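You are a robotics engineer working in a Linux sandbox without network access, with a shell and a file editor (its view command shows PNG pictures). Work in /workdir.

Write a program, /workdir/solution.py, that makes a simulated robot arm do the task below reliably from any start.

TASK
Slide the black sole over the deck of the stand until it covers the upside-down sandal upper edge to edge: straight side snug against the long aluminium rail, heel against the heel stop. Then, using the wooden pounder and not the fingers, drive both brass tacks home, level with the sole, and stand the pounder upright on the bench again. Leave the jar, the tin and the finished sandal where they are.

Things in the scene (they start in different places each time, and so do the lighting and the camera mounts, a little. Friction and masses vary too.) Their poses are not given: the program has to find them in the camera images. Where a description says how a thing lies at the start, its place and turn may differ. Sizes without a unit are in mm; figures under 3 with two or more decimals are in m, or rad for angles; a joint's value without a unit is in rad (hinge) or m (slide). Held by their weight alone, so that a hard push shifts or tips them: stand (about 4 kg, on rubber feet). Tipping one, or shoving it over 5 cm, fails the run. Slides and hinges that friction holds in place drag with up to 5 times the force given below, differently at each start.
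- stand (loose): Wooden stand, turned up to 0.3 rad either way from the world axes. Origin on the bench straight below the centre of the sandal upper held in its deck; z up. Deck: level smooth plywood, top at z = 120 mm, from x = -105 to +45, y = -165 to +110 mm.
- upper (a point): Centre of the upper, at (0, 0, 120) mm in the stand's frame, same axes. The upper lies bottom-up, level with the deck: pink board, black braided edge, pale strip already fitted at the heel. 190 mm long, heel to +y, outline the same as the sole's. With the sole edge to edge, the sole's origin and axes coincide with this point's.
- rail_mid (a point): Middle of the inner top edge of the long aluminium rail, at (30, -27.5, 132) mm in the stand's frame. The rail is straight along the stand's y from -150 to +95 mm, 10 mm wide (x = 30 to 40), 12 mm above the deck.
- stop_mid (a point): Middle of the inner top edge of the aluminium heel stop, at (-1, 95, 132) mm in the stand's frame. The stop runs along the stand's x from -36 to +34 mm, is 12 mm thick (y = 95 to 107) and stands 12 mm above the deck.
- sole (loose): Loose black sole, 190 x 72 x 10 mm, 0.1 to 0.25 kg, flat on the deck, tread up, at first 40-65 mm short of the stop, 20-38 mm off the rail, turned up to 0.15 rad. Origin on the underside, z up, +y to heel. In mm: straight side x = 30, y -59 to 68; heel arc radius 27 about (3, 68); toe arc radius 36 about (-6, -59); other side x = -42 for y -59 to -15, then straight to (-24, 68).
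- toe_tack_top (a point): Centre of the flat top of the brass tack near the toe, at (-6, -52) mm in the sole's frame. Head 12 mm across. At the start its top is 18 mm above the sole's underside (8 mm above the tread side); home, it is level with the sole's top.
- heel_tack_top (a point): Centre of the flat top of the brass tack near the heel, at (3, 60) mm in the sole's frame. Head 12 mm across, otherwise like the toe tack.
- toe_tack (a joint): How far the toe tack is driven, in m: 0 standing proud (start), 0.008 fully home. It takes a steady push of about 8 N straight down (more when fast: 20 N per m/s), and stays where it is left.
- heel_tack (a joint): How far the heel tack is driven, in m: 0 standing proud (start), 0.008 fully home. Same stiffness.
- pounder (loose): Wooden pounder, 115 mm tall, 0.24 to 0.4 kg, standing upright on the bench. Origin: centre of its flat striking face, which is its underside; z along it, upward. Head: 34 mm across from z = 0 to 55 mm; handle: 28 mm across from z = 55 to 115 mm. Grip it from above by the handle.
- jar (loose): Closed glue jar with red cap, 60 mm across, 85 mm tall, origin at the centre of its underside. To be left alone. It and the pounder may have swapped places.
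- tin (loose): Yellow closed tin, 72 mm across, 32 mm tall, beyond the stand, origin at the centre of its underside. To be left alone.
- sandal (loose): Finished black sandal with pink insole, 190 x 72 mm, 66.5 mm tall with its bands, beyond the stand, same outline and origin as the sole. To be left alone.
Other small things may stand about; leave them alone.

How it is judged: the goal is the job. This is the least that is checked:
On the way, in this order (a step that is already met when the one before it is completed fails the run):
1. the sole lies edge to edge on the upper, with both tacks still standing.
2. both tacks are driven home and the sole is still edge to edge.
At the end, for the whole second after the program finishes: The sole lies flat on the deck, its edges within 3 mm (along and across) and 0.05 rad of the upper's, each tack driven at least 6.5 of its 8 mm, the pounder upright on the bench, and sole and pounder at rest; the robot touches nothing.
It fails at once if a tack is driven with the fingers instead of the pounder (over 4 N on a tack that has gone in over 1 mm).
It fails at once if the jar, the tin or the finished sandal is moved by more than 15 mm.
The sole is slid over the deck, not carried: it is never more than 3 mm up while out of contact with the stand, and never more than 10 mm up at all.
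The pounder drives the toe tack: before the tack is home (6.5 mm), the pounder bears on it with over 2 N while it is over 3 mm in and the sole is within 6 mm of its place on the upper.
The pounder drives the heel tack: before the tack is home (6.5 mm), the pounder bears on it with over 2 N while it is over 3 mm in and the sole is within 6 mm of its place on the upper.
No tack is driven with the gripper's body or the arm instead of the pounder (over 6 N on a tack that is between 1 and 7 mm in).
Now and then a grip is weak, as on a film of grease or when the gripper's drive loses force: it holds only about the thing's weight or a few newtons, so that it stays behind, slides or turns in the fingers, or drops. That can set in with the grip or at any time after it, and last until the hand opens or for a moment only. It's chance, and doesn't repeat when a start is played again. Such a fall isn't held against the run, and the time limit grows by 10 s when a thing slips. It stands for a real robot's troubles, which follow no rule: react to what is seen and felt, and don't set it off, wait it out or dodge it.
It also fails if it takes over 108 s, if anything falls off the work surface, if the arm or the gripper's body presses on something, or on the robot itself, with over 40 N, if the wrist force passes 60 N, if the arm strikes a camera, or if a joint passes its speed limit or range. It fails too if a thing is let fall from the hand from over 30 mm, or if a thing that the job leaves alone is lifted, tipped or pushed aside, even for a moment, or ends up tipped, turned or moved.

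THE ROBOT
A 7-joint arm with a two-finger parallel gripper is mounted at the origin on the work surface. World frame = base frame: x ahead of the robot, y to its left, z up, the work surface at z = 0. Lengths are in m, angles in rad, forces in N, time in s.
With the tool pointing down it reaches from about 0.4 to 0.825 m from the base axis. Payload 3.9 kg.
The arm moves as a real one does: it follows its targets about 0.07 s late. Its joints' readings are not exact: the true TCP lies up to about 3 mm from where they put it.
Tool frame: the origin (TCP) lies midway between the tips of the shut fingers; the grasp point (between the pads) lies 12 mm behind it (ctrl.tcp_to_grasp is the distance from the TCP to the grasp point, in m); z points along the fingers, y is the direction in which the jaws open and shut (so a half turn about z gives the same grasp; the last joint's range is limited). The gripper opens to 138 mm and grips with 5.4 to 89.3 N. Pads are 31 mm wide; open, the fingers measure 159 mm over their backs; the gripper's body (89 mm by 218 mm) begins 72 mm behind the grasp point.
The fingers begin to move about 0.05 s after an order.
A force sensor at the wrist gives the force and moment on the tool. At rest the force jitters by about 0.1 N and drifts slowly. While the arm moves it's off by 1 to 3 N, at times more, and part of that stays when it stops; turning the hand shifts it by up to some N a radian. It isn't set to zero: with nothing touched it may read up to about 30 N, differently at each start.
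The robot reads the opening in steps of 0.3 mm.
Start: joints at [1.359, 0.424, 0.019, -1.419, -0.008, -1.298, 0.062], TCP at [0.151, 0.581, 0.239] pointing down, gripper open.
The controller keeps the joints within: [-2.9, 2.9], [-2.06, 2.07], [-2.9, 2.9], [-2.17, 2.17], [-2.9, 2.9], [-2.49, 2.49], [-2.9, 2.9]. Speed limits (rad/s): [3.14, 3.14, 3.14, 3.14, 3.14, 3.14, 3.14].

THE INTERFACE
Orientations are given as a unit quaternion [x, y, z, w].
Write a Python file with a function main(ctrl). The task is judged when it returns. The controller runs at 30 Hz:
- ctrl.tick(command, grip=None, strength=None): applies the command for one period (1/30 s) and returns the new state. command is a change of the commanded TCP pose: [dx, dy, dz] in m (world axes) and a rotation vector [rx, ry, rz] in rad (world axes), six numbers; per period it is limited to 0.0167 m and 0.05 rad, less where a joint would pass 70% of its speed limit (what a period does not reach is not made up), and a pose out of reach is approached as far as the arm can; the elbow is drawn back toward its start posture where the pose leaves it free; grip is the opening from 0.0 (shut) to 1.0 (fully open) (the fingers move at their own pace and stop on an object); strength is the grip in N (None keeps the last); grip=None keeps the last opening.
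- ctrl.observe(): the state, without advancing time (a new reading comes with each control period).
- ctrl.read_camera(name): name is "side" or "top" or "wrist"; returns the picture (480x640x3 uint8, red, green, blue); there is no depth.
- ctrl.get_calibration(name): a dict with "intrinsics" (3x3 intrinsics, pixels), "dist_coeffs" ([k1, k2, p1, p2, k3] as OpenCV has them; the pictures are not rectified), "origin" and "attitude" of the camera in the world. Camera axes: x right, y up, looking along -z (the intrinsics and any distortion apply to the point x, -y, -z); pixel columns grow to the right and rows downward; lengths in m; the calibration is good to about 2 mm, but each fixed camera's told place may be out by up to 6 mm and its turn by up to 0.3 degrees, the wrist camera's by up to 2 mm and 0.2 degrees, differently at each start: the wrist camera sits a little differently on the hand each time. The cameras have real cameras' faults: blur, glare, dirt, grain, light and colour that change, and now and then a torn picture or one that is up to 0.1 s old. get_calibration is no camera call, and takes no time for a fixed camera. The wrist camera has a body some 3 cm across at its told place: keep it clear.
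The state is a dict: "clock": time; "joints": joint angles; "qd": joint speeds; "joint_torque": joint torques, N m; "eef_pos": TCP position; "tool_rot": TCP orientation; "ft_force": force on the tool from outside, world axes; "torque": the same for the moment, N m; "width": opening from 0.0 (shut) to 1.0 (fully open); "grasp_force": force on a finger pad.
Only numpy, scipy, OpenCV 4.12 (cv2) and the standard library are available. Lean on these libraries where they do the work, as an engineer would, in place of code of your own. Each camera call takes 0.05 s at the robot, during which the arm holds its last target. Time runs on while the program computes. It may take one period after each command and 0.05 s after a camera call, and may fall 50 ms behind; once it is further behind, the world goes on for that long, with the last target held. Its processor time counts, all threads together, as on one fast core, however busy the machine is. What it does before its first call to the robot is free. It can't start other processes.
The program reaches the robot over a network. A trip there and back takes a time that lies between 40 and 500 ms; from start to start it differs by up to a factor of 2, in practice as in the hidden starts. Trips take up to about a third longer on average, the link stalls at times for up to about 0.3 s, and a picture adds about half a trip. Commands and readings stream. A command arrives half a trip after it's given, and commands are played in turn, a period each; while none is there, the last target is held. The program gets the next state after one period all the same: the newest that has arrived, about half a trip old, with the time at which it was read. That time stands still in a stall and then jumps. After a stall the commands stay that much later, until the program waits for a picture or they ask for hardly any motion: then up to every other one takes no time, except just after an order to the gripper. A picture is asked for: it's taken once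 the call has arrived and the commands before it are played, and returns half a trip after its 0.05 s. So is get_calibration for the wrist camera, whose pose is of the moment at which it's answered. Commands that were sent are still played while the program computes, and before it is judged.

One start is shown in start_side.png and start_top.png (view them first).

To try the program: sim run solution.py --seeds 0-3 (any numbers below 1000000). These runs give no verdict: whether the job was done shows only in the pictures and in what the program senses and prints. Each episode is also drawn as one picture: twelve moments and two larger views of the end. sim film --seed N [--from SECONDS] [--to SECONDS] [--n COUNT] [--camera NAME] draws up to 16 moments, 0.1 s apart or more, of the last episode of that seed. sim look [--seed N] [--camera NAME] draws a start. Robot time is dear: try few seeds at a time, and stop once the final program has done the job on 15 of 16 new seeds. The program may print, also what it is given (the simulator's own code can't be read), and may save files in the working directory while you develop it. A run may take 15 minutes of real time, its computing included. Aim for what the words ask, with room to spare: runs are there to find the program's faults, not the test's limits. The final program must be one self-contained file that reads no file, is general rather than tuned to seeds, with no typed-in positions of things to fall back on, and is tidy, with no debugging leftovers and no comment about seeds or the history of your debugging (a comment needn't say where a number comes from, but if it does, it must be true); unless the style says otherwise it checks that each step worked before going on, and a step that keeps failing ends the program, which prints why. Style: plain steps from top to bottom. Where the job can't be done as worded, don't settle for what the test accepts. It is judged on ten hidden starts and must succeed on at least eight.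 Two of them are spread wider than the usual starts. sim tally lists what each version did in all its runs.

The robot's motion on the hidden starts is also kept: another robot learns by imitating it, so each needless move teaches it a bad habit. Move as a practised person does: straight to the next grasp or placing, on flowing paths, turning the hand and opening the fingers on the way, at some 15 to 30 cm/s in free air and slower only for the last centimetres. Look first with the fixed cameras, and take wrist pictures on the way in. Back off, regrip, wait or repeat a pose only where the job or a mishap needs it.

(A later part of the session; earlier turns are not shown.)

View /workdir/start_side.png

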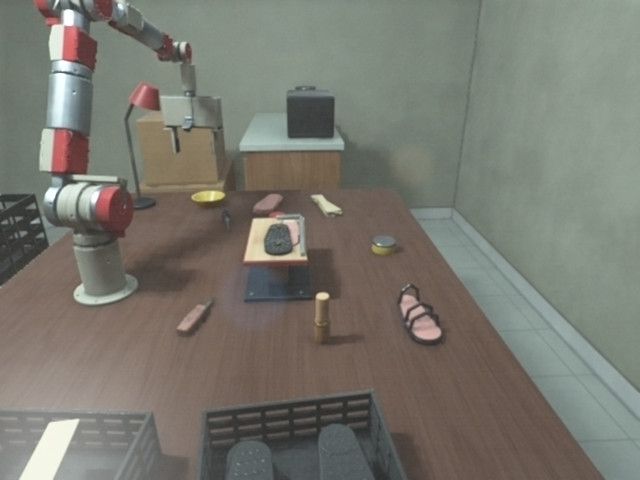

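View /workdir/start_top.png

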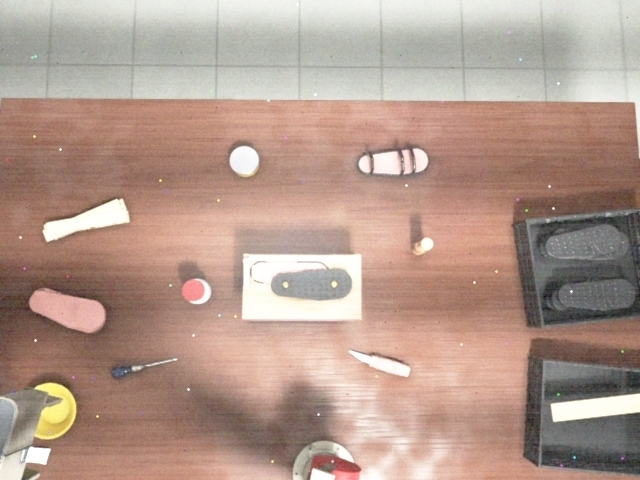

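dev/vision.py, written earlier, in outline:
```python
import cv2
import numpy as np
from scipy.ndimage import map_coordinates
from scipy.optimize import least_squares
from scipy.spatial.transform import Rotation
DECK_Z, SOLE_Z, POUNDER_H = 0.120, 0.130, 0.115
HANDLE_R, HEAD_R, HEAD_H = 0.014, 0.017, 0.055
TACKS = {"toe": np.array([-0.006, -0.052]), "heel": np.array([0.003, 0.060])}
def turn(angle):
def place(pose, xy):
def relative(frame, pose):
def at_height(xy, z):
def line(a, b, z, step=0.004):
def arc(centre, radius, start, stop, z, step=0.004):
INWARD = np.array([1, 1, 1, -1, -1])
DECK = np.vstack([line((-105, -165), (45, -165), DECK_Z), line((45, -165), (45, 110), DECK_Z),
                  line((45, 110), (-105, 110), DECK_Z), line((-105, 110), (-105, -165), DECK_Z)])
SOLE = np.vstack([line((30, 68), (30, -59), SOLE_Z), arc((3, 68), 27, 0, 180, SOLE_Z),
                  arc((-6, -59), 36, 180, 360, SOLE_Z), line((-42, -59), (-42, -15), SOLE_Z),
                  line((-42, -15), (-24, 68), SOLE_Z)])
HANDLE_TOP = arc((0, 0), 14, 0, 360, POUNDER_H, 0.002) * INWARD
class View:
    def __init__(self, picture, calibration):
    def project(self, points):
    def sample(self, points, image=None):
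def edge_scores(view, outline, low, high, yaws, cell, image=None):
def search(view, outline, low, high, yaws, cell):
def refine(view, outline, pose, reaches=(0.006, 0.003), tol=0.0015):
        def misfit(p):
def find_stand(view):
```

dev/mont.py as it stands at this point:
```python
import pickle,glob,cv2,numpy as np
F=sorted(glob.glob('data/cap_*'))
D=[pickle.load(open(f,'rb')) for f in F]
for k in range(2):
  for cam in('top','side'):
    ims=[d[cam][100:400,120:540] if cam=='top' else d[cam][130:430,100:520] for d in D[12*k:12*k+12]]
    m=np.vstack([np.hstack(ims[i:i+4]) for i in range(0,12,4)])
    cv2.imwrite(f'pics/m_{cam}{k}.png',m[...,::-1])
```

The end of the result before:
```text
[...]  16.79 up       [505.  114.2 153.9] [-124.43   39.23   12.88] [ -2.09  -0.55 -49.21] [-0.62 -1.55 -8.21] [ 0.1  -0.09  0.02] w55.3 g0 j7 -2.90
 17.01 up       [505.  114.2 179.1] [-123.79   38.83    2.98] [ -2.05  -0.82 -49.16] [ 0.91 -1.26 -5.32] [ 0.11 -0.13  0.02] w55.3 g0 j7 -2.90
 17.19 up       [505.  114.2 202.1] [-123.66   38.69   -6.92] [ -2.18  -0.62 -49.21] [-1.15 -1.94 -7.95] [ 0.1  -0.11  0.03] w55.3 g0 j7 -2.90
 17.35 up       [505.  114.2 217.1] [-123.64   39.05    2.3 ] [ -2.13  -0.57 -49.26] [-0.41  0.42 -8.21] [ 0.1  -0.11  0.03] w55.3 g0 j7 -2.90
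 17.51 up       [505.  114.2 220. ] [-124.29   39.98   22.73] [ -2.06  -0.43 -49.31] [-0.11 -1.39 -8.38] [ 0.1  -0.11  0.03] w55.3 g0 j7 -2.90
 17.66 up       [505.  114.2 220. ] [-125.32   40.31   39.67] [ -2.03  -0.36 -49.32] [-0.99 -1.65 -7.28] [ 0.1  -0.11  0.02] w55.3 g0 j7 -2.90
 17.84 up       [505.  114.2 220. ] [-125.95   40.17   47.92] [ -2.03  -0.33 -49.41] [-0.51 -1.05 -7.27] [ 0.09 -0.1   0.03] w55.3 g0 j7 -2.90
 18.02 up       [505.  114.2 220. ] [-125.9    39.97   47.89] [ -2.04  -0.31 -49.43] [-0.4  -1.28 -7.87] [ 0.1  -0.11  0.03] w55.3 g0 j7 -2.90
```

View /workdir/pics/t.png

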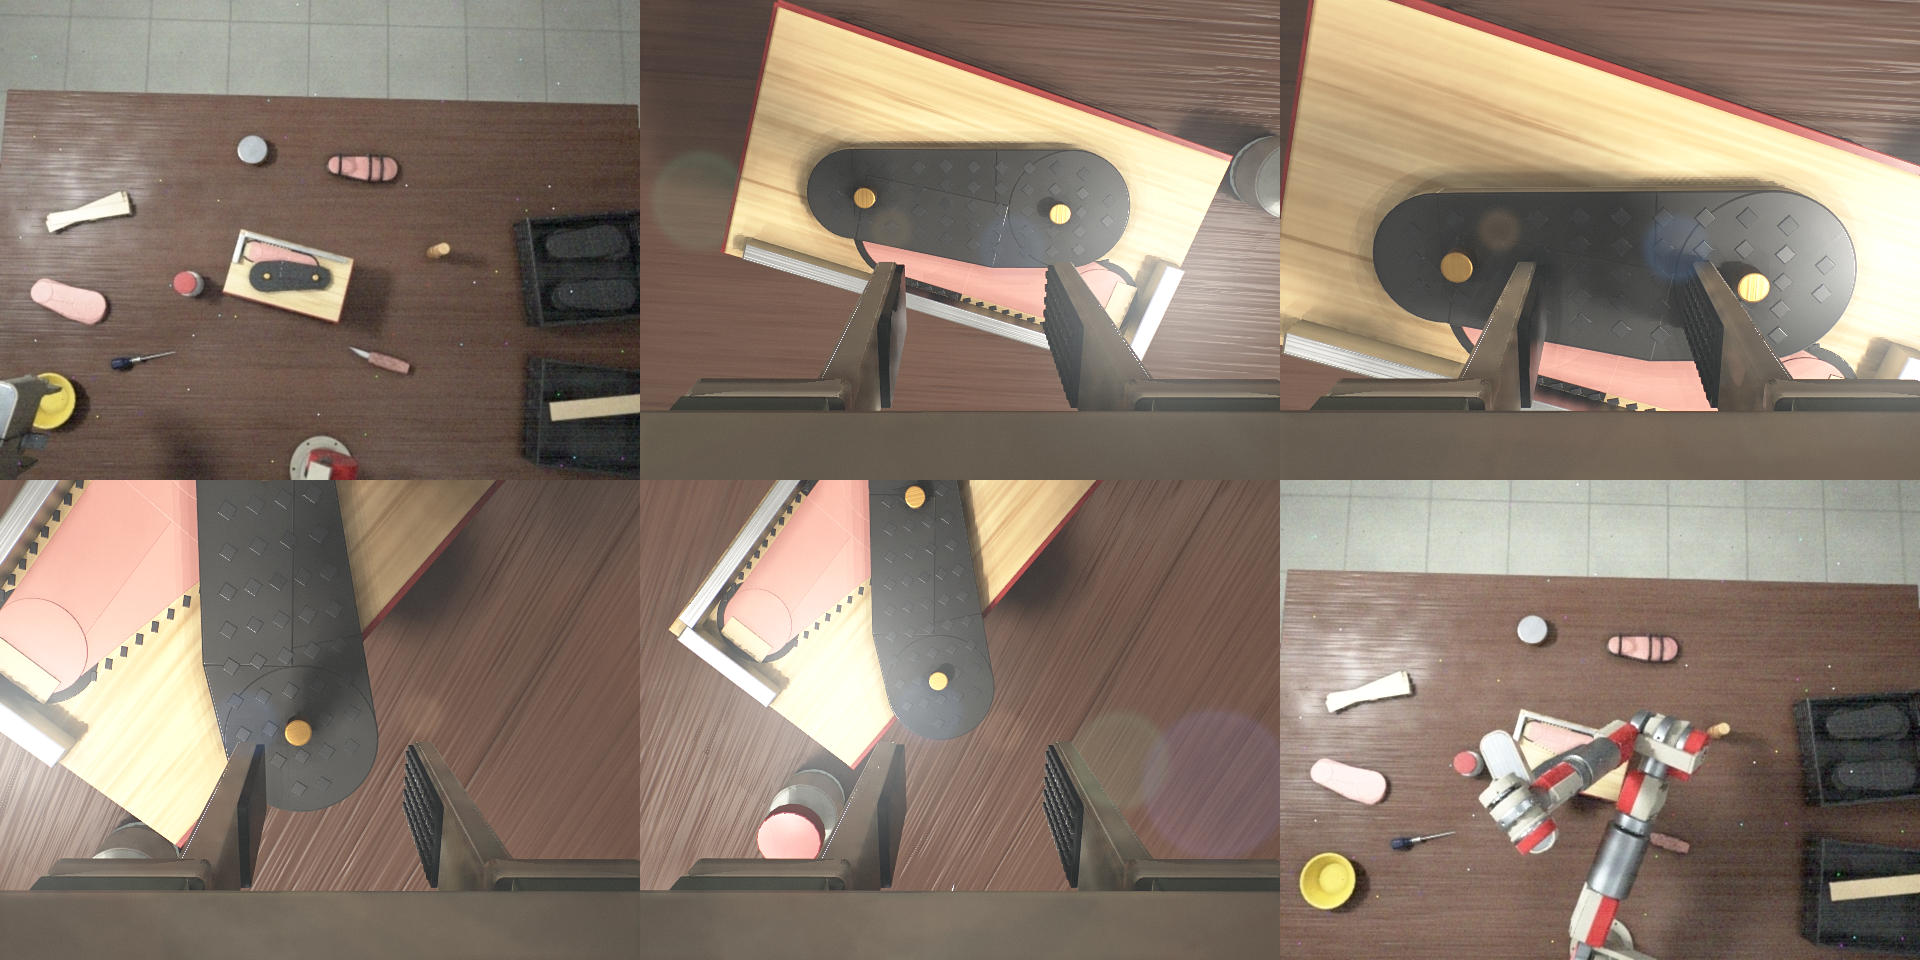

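```bash
cd /workdir; cat > dev/t3.py <<'E'
import sys;sys.path.insert(0,'dev')
from vision import *
import pickle
L,P=pickle.load(open('data/e_995845345.pkl','rb'))
n,im,c,s=P[1]; v=View(im,c); st=np.array([ 0.5047853,0.1091025,-0.24791935])
R=Rotation.from_quat(s['tool_rot']); print((v.origin-s['eef_pos'])@R.as_matrix(), R.as_matrix().T@v.axes)
res=.0002
g=np.dstack(np.meshgrid(np.arange(-.12,.06,res),np.arange(-.18,.125,res),indexing='ij'))
o=v.sample(at_height(place(st,g),.12),im).copy()
for p in DECK: cv2.circle(o,(int((p[1]+.18)/res),int((p[0]+.12)/res)),2,(0,0,255),-1)
cv2.imwrite('pics/t.png',o[...,::-1])
E
python3 dev/t3.py
```

View /workdir/pics/t.png

```text
[ 0.08178984 -0.00670611 -0.17961366] [[ 3.59065935e-04 -9.60905505e-01 -2.76876291e-01]
 [ 9.99999798e-01  4.90161693e-04 -4.04271549e-04]
 [ 5.24180909e-04 -2.76876090e-01  9.60905487e-01]]
```

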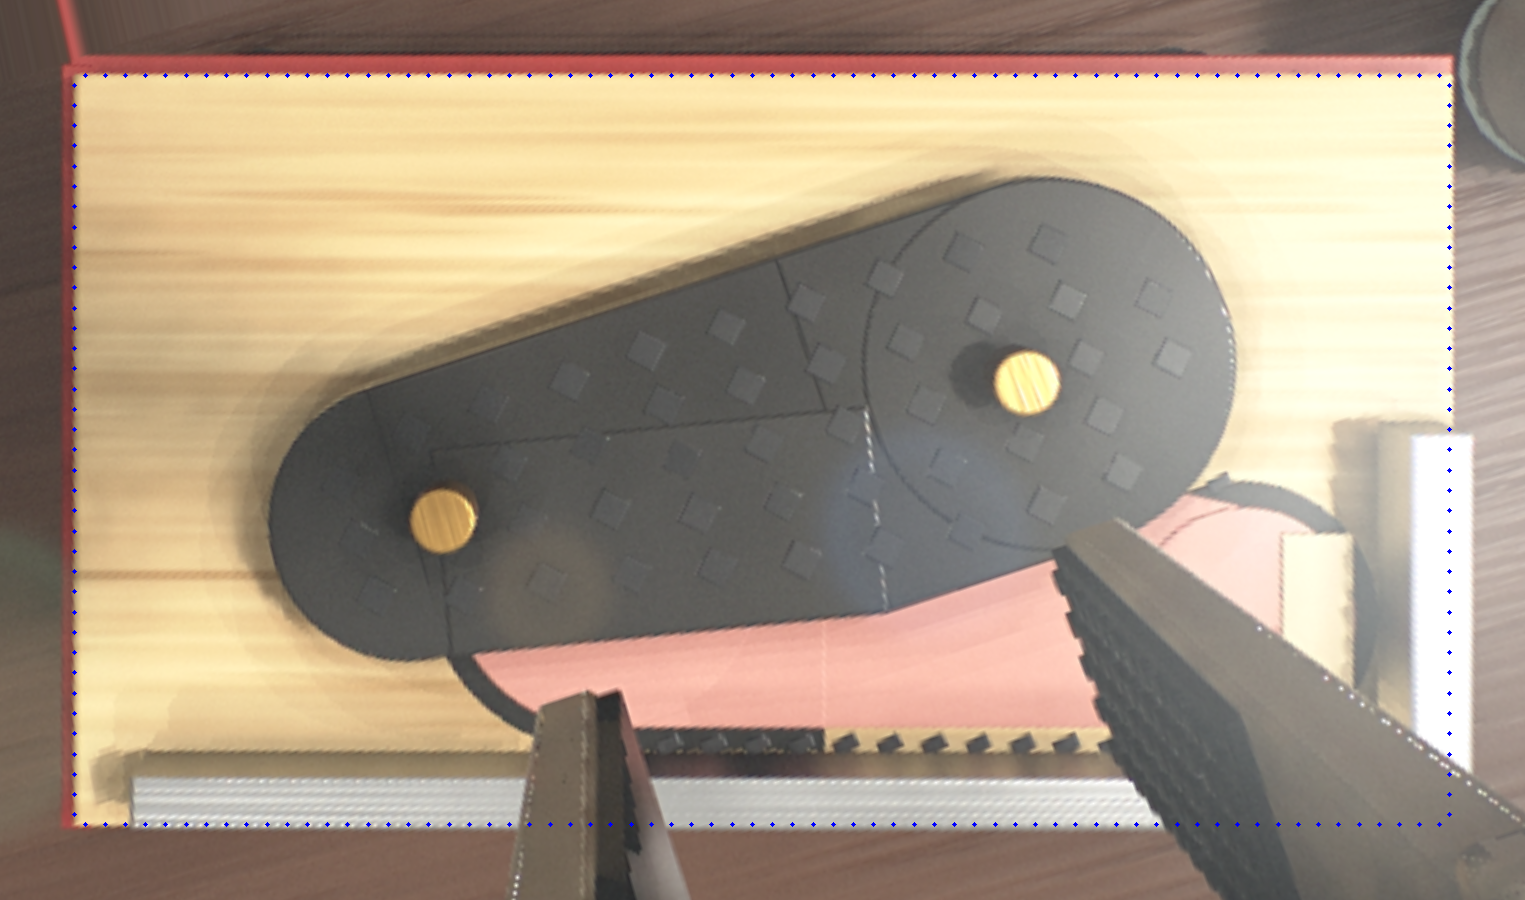

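```bash
cd /workdir; cat > dev/t4.py <<'E'
import sys;sys.path.insert(0,'dev')
from vision import *
import pickle,glob,time
np.set_printoptions(precision=2,suppress=True,linewidth=200)
cv2.setNumThreads(1)
D=[pickle.load(open(f,'rb')) for f in sorted(glob.glob('data/cap_*'))]
D+=[dict(top=cv2.imread(f)[...,::-1],top_cal=D[0]['top_cal']) for f in sorted(glob.glob('data/looks/top*'))]
def isolation(v,xy):
    ring=arc((0,0),1,0,360,0,0.00026)[:,3:]
    pts=xy+np.array([.003,.006,.009,.024,.028,.032])[:,None,None]*ring
    g=v.sample(at_height(pts,POUNDER_H))
    disc=g[:3].mean(); sur=g[3:].mean(0)
    return (disc-np.percentile(sur,75))/(disc-np.percentile(sur,10)+5)
def side_score(v,xy):
    look=xy-v.origin[:2]; look/=np.linalg.norm(look); ac=np.array([-look[1],look[0]])
    u,z=np.meshgrid(np.arange(-.045,.0451,.002),np.arange(.048,.1451,.002))
    patch=v.sample(at_height(xy+u[...,None]*ac,z))
    t=((np.abs(u)<HANDLE_R)&(z<POUNDER_H+.003)).astype(np.float32)[7:-7,9:-9]
    return cv2.matchTemplate(patch,cv2.GaussianBlur(t,(0,0),1),cv2.TM_CCOEFF_NORMED).max()
for i,d in enumerate(D):
    v=View(d['top'],d['top_cal']); st,q,s=find_stand(v)
    sc,g=edge_scores(v,HANDLE_TOP,(0.25,-.55),(.82,.55),[0],0.002)
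    sc=sc[0]; loc=(g-st[:2])@turn(st[2]); sc[(loc[...,0]>-.12)&(loc[...,0]<.06)&(loc[...,1]>-.18)&(loc[...,1]<.125)]=0
    r=np.linalg.norm(g,axis=2); sc[(r<.37)|(r>.83)]=0
    pk=np.argwhere((sc==cv2.dilate(sc,np.ones((15,15))))&(sc>.2)); pk=sorted(pk,key=lambda p:-sc[tuple(p)])[:12]
    sv=View(d['side'],d['side_cal']) if 'side' in d else None
    C=[]
    for p in pk:
        xy=g[tuple(p)]; f=[sc[tuple(p)],isolation(v,xy),side_score(sv,xy) if sv else 0]
        C.append((f[0]+.5*max(f[1],0)+.5*f[2],xy,np.array(f)))
    C.sort(key=lambda c:-c[0])
    print(i,'%.2f %.2f'%(q,s),'margin %.2f'%(C[0][0]-C[1][0]),*[(' %s %s'%c[1:]) for c in C[:2]])
E
python3 dev/t4.py
```

```text
0 0.80 0.90 margin 0.19  [0.52 0.33] [0.91 0.91 0.31]  [ 0.71 -0.09] [0.83 0.64 0.35]
1 0.81 0.85 margin 0.10  [ 0.53 -0.34] [0.79 0.75 0.37]  [ 0.73 -0.06] [0.75 0.64 0.37]
2 0.77 0.87 margin 0.35  [ 0.38 -0.29] [0.8  0.73 0.69]  [ 0.76 -0.11] [0.77 0.58 0.21]
3 0.81 0.90 margin 0.17  [ 0.54 -0.28] [0.83 0.8  0.17]  [ 0.74 -0.01] [0.75 0.71 0.08]
4 0.92 0.87 margin 0.11  [ 0.74 -0.06] [0.8  0.67 0.37]  [ 0.43 -0.37] [0.8  0.78 0.03]
5 0.98 0.89 margin 0.18  [0.42 0.42] [0.84 0.82 0.38]  [ 0.76 -0.08] [0.75 0.58 0.46]
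6 0.98 0.89 margin 0.25  [0.39 0.36] [0.86 0.79 0.6 ]  [ 0.42 -0.3 ] [0.63 0.82 0.55]
7 0.84 0.87 margin 0.40  [ 0.52 -0.31] [0.85 0.79 0.67]  [ 0.76 -0.13] [0.76 0.68 0.18]
8 0.79 0.89 margin 0.53  [ 0.34 -0.38] [0.91 0.87 0.74]  [ 0.78 -0.07] [0.7  0.66 0.3 ]
9 0.40 0.72 margin 0.03  [ 0.5  -0.35] [0.47 0.64 0.63]  [ 0.51 -0.38] [0.59 0.56 0.4 ]
10 0.91 0.89 margin 0.09  [0.48 0.29] [0.88 0.87 0.4 ]  [ 0.73 -0.11] [0.79 0.81 0.47]
11 0.78 0.66 margin 0.04  [ 0.7  -0.07] [0.72 0.68 0.21]  [ 0.73 -0.21] [0.58 0.55 0.53]
12 0.58 0.88 margin 0.10  [0.41 0.25] [0.84 0.77 0.57]  [ 0.73 -0.02] [0.82 0.64 0.54]
13 0.91 0.88 margin 0.07  [0.44 0.25] [0.86 0.72 0.28]  [ 0.74 -0.07] [0.73 0.74 0.38]
14 0.97 0.84 margin 0.71  [0.51 0.25] [0.86 0.8  0.82]  [ 0.44 -0.25] [0.5  0.76 0.17]
15 0.90 0.89 margin 0.31  [0.39 0.32] [0.86 0.8  0.43]  [ 0.73 -0.23] [0.6  0.51 0.61]
16 0.63 0.85 margin 0.35  [0.53 0.44] [0.74 0.74 0.9 ]  [ 0.73 -0.11] [0.76 0.6  0.31]
17 0.90 0.85 margin 0.17  [0.4  0.34] [0.84 0.59 0.22]  [ 0.71 -0.03] [ 0.76  0.71 -0.08]
18 0.62 0.81 margin 0.06  [ 0.72 -0.09] [0.67 0.51 0.65]  [0.38 0.27] [0.77 0.46 0.36]
19 0.98 0.92 margin 0.44  [0.52 0.35] [0.83 0.8  0.96]  [ 0.71 -0.08] [0.8  0.57 0.38]
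20 0.72 0.80 margin 0.39  [ 0.47 -0.31] [0.87 0.74 0.81]  [ 0.75 -0.1 ] [0.74 0.68 0.36]
21 0.52 0.86 margin 0.35  [ 0.48 -0.32] [0.86 0.77 0.54]  [ 0.78 -0.2 ] [0.65 0.48 0.55]
22 0.69 0.84 margin 0.14  [0.52 0.38] [0.86 0.72 0.29]  [ 0.72 -0.1 ] [0.77 0.63 0.28]
23 0.47 0.78 margin 0.34  [0.39 0.31] [0.83 0.71 0.43]  [ 0.43 -0.27] [0.55 0.64 0.37]
24 0.73 0.87 margin 0.25  [ 0.5  -0.42] [0.85 0.67 0.  ]  [ 0.73 -0.03] [0.7  0.49 0.  ]
25 0.45 0.85 margin 0.22  [ 0.53 -0.4 ] [0.88 0.8  0.  ]  [ 0.77 -0.15] [0.76 0.6  0.  ]
26 0.98 0.85 margin 0.11  [0.5  0.37] [0.85 0.78 0.  ]  [ 0.7  -0.04] [0.81 0.63 0.  ]
27 0.40 0.87 margin 0.07  [0.48 0.37] [0.85 0.77 0.  ]  [ 0.77 -0.03] [0.78 0.77 0.  ]
28 0.77 0.90 margin 0.22  [ 0.48 -0.21] [0.9  0.72 0.  ]  [ 0.71 -0.02] [0.72 0.63 0.  ]
29 0.49 0.76 margin 0.14  [0.48 0.34] [0.82 0.64 0.  ]  [ 0.44 -0.27] [0.59 0.82 0.  ]
30 0.99 0.91 margin 0.14  [ 0.44 -0.22] [0.87 0.79 0.  ]  [ 0.76 -0.1 ] [0.77 0.7  0.  ]
31 0.86 0.87 margin 0.14  [ 0.34 -0.36] [0.86 0.75 0.  ]  [ 0.81 -0.06] [0.77 0.66 0.  ]
32 0.48 0.84 margin 0.22  [0.36 0.27] [0.9  0.83 0.  ]  [ 0.77 -0.09] [0.78 0.62 0.  ]
33 0.62 0.81 margin 0.02  [ 0.4  -0.32] [0.75 0.43 0.  ]  [ 0.76 -0.08] [0.69 0.49 0.  ]
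34 0.40 0.78 margin 0.02  [ 0.76 -0.07] [0.76 0.58 0.  ]  [ 0.38 -0.35] [0.79 0.5  0.  ]
35 0.84 0.89 margin 0.22  [ 0.36 -0.41] [0.9  0.71 0.  ]  [ 0.76 -0.  ] [0.77 0.53 0.  ]
36 0.72 0.88 margin 0.17  [0.36 0.4 ] [0.83 0.82 0.  ]  [ 0.78 -0.06] [0.76 0.61 0.  ]
37 0.61 0.84 margin 0.33  [0.46 0.29] [0.87 0.89 0.  ]  [ 0.76 -0.05] [0.71 0.55 0.  ]
38 0.50 0.82 margin 0.14  [0.49 0.19] [0.9 0.7 0. ]  [ 0.8  -0.13] [0.75 0.71 0.  ]
39 0.65 0.78 margin 0.23  [ 0.52 -0.38] [0.81 0.86 0.  ]  [ 0.74 -0.05] [0.68 0.64 0.  ]
40 0.48 0.66 margin 0.22  [ 0.76 -0.08] [0.66 0.68 0.  ]  [0.5  0.33] [0.65 0.28 0.  ]
41 0.85 0.86 margin 0.39  [ 0.3  -0.38] [0.85 0.84 0.  ]  [ 0.73 -0.17] [0.54 0.68 0.  ]
42 0.32 0.80 margin 0.01  [0.55 0.32] [0.79 0.47 0.  ]  [ 0.79 -0.1 ] [0.72 0.59 0.  ]
43 0.48 0.75 margin 0.23  [ 0.46 -0.45] [0.84 0.82 0.  ]  [ 0.73 -0.1 ] [0.71 0.62 0.  ]
44 0.92 0.83 margin 0.10  [ 0.4  -0.44] [0.83 0.51 0.  ]  [ 0.71 -0.09] [0.68 0.62 0.  ]
45 0.95 0.88 margin 0.19  [ 0.53 -0.39] [0.83 0.82 0.  ]  [ 0.73 -0.04] [0.77 0.56 0.  ]
46 0.85 0.85 margin 0.08  [0.46 0.31] [0.85 0.61 0.  ]  [ 0.8  -0.06] [0.75 0.65 0.  ]
47 0.97 0.85 margin 0.22  [0.56 0.44] [0.86 0.75 0.  ]  [ 0.46 -0.31] [0.6  0.84 0.  ]
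48 0.53 0.87 margin 0.11  [0.45 0.39] [0.78 0.81 0.  ]  [ 0.76 -0.12] [0.78 0.59 0.  ]
49 0.74 0.91 margin 0.14  [ 0.51 -0.37] [0.88 0.85 0.  ]  [ 0.74 -0.12] [0.77 0.78 0.  ]
50 0.57 0.79 margin 0.33  [ 0.5 -0.2] [0.85 0.69 0.  ]  [0.46 0.29] [0.49 0.74 0.  ]
51 0.90 0.88 margin 0.27  [ 0.5  -0.32] [0.88 0.8  0.  ]  [ 0.71 -0.02] [0.73 0.55 0.  ]
52 0.55 0.86 margin 0.20  [0.57 0.25] [0.84 0.77 0.  ]  [ 0.78 -0.09] [0.68 0.68 0.  ]
53 0.72 0.80 margin 0.22  [0.35 0.28] [0.83 0.76 0.  ]  [ 0.72 -0.03] [0.68 0.61 0.  ]
54 1.00 0.88 margin 0.14  [ 0.43 -0.27] [0.84 0.75 0.  ]  [0.79 0.08] [0.75 0.66 0.  ]
55 0.62 0.83 margin 0.03  [ 0.71 -0.1 ] [0.71 0.54 0.  ]  [ 0.39 -0.32] [0.74 0.43 0.  ]
56 0.50 0.76 margin 0.16  [0.44 0.3 ] [0.85 0.78 0.  ]  [ 0.74 -0.1 ] [0.74 0.69 0.  ]
57 0.94 0.87 margin 0.16  [0.42 0.26] [0.89 0.73 0.  ]  [ 0.73 -0.07] [0.73 0.73 0.  ]
58 0.85 0.85 margin 0.17  [0.44 0.36] [0.77 0.79 0.  ]  [ 0.72 -0.05] [0.71 0.57 0.  ]
59 0.50 0.84 margin 0.05  [0.48 0.24] [0.8  0.54 0.  ]  [ 0.73 -0.12] [0.74 0.56 0.  ]
60 0.49 0.86 margin 0.07  [0.43 0.37] [0.86 0.64 0.  ]  [ 0.79 -0.13] [0.73 0.74 0.  ]
61 0.73 0.84 margin 0.20  [ 0.6  -0.27] [0.88 0.8  0.  ]  [ 0.76 -0.11] [0.77 0.61 0.  ]
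62 1.00 0.88 margin 0.06  [ 0.53 -0.38] [0.83 0.74 0.  ]  [ 0.79 -0.06] [0.77 0.73 0.  ]
63 0.98 0.89 margin 0.21  [0.38 0.45] [0.88 0.84 0.  ]  [ 0.72 -0.11] [0.79 0.59 0.  ]
64 0.49 0.85 margin 0.10  [ 0.33 -0.33] [0.85 0.77 0.  ]  [ 0.79 -0.02] [0.77 0.74 0.  ]
65 0.66 0.85 margin 0.03  [ 0.42 -0.25] [0.81 0.74 0.  ]  [ 0.73 -0.11] [0.76 0.76 0.  ]
66 0.47 0.86 margin 0.06  [ 0.45 -0.36] [0.81 0.79 0.  ]  [ 0.78 -0.13] [0.74 0.8  0.  ]
67 0.50 0.88 margin 0.15  [0.44 0.37] [0.86 0.8  0.  ]  [ 0.73 -0.11] [0.77 0.67 0.  ]
68 0.77 0.88 margin 0.22  [ 0.37 -0.37] [0.88 0.82 0.  ]  [ 0.74 -0.07] [0.74 0.65 0.  ]
69 0.78 0.89 margin 0.09  [ 0.5  -0.23] [0.87 0.79 0.  ]  [ 0.7  -0.11] [0.76 0.81 0.  ]
70 0.53 0.84 margin 0.14  [0.41 0.31] [0.88 0.8  0.  ]  [ 0.72 -0.12] [0.78 0.71 0.  ]
71 0.97 0.90 margin 0.25  [0.53 0.23] [0.87 0.78 0.  ]  [ 0.78 -0.12] [0.76 0.5  0.  ]
72 0.93 0.88 margin 0.29  [0.34 0.28] [0.78 0.67 0.  ]  [ 0.48 -0.27] [0.46 0.74 0.  ]
73 0.66 0.87 margin 0.22  [0.57 0.24] [0.81 0.75 0.  ]  [ 0.55 -0.51] [0.68 0.58 0.  ]
74 0.56 0.88 margin 0.09  [ 0.59 -0.21] [0.86 0.72 0.  ]  [ 0.75 -0.05] [0.79 0.68 0.  ]
75 0.90 0.88 margin 0.06  [0.55 0.27] [0.88 0.66 0.  ]  [ 0.8  -0.19] [0.76 0.77 0.  ]
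76 0.94 0.88 margin 0.37  [ 0.39 -0.33] [0.88 0.84 0.  ]  [ 0.76 -0.28] [0.64 0.6  0.  ]
77 0.62 0.87 margin 0.19  [ 0.32 -0.32] [0.88 0.79 0.  ]  [ 0.73 -0.08] [0.76 0.66 0.  ]
78 0.71 0.87 margin 0.04  [0.45 0.31] [0.8  0.77 0.  ]  [ 0.76 -0.02] [0.81 0.68 0.  ]
79 0.80 0.88 margin 0.27  [0.36 0.43] [0.85 0.75 0.  ]  [ 0.39 -0.28] [0.57 0.76 0.  ]
80 0.81 0.89 margin 0.16  [ 0.43 -0.43] [0.92 0.76 0.  ]  [ 0.71 -0.14] [0.83 0.63 0.  ]
81 0.79 0.89 margin 0.12  [ 0.46 -0.26] [0.8  0.78 0.  ]  [ 0.78 -0.06] [0.7  0.73 0.  ]
82 0.80 0.88 margin 0.08  [0.47 0.4 ] [0.91 0.74 0.  ]  [ 0.71 -0.11] [0.79 0.83 0.  ]
83 0.85 0.90 margin 0.33  [ 0.47 -0.3 ] [0.89 0.76 0.  ]  [ 0.76 -0.11] [0.77 0.35 0.  ]
```

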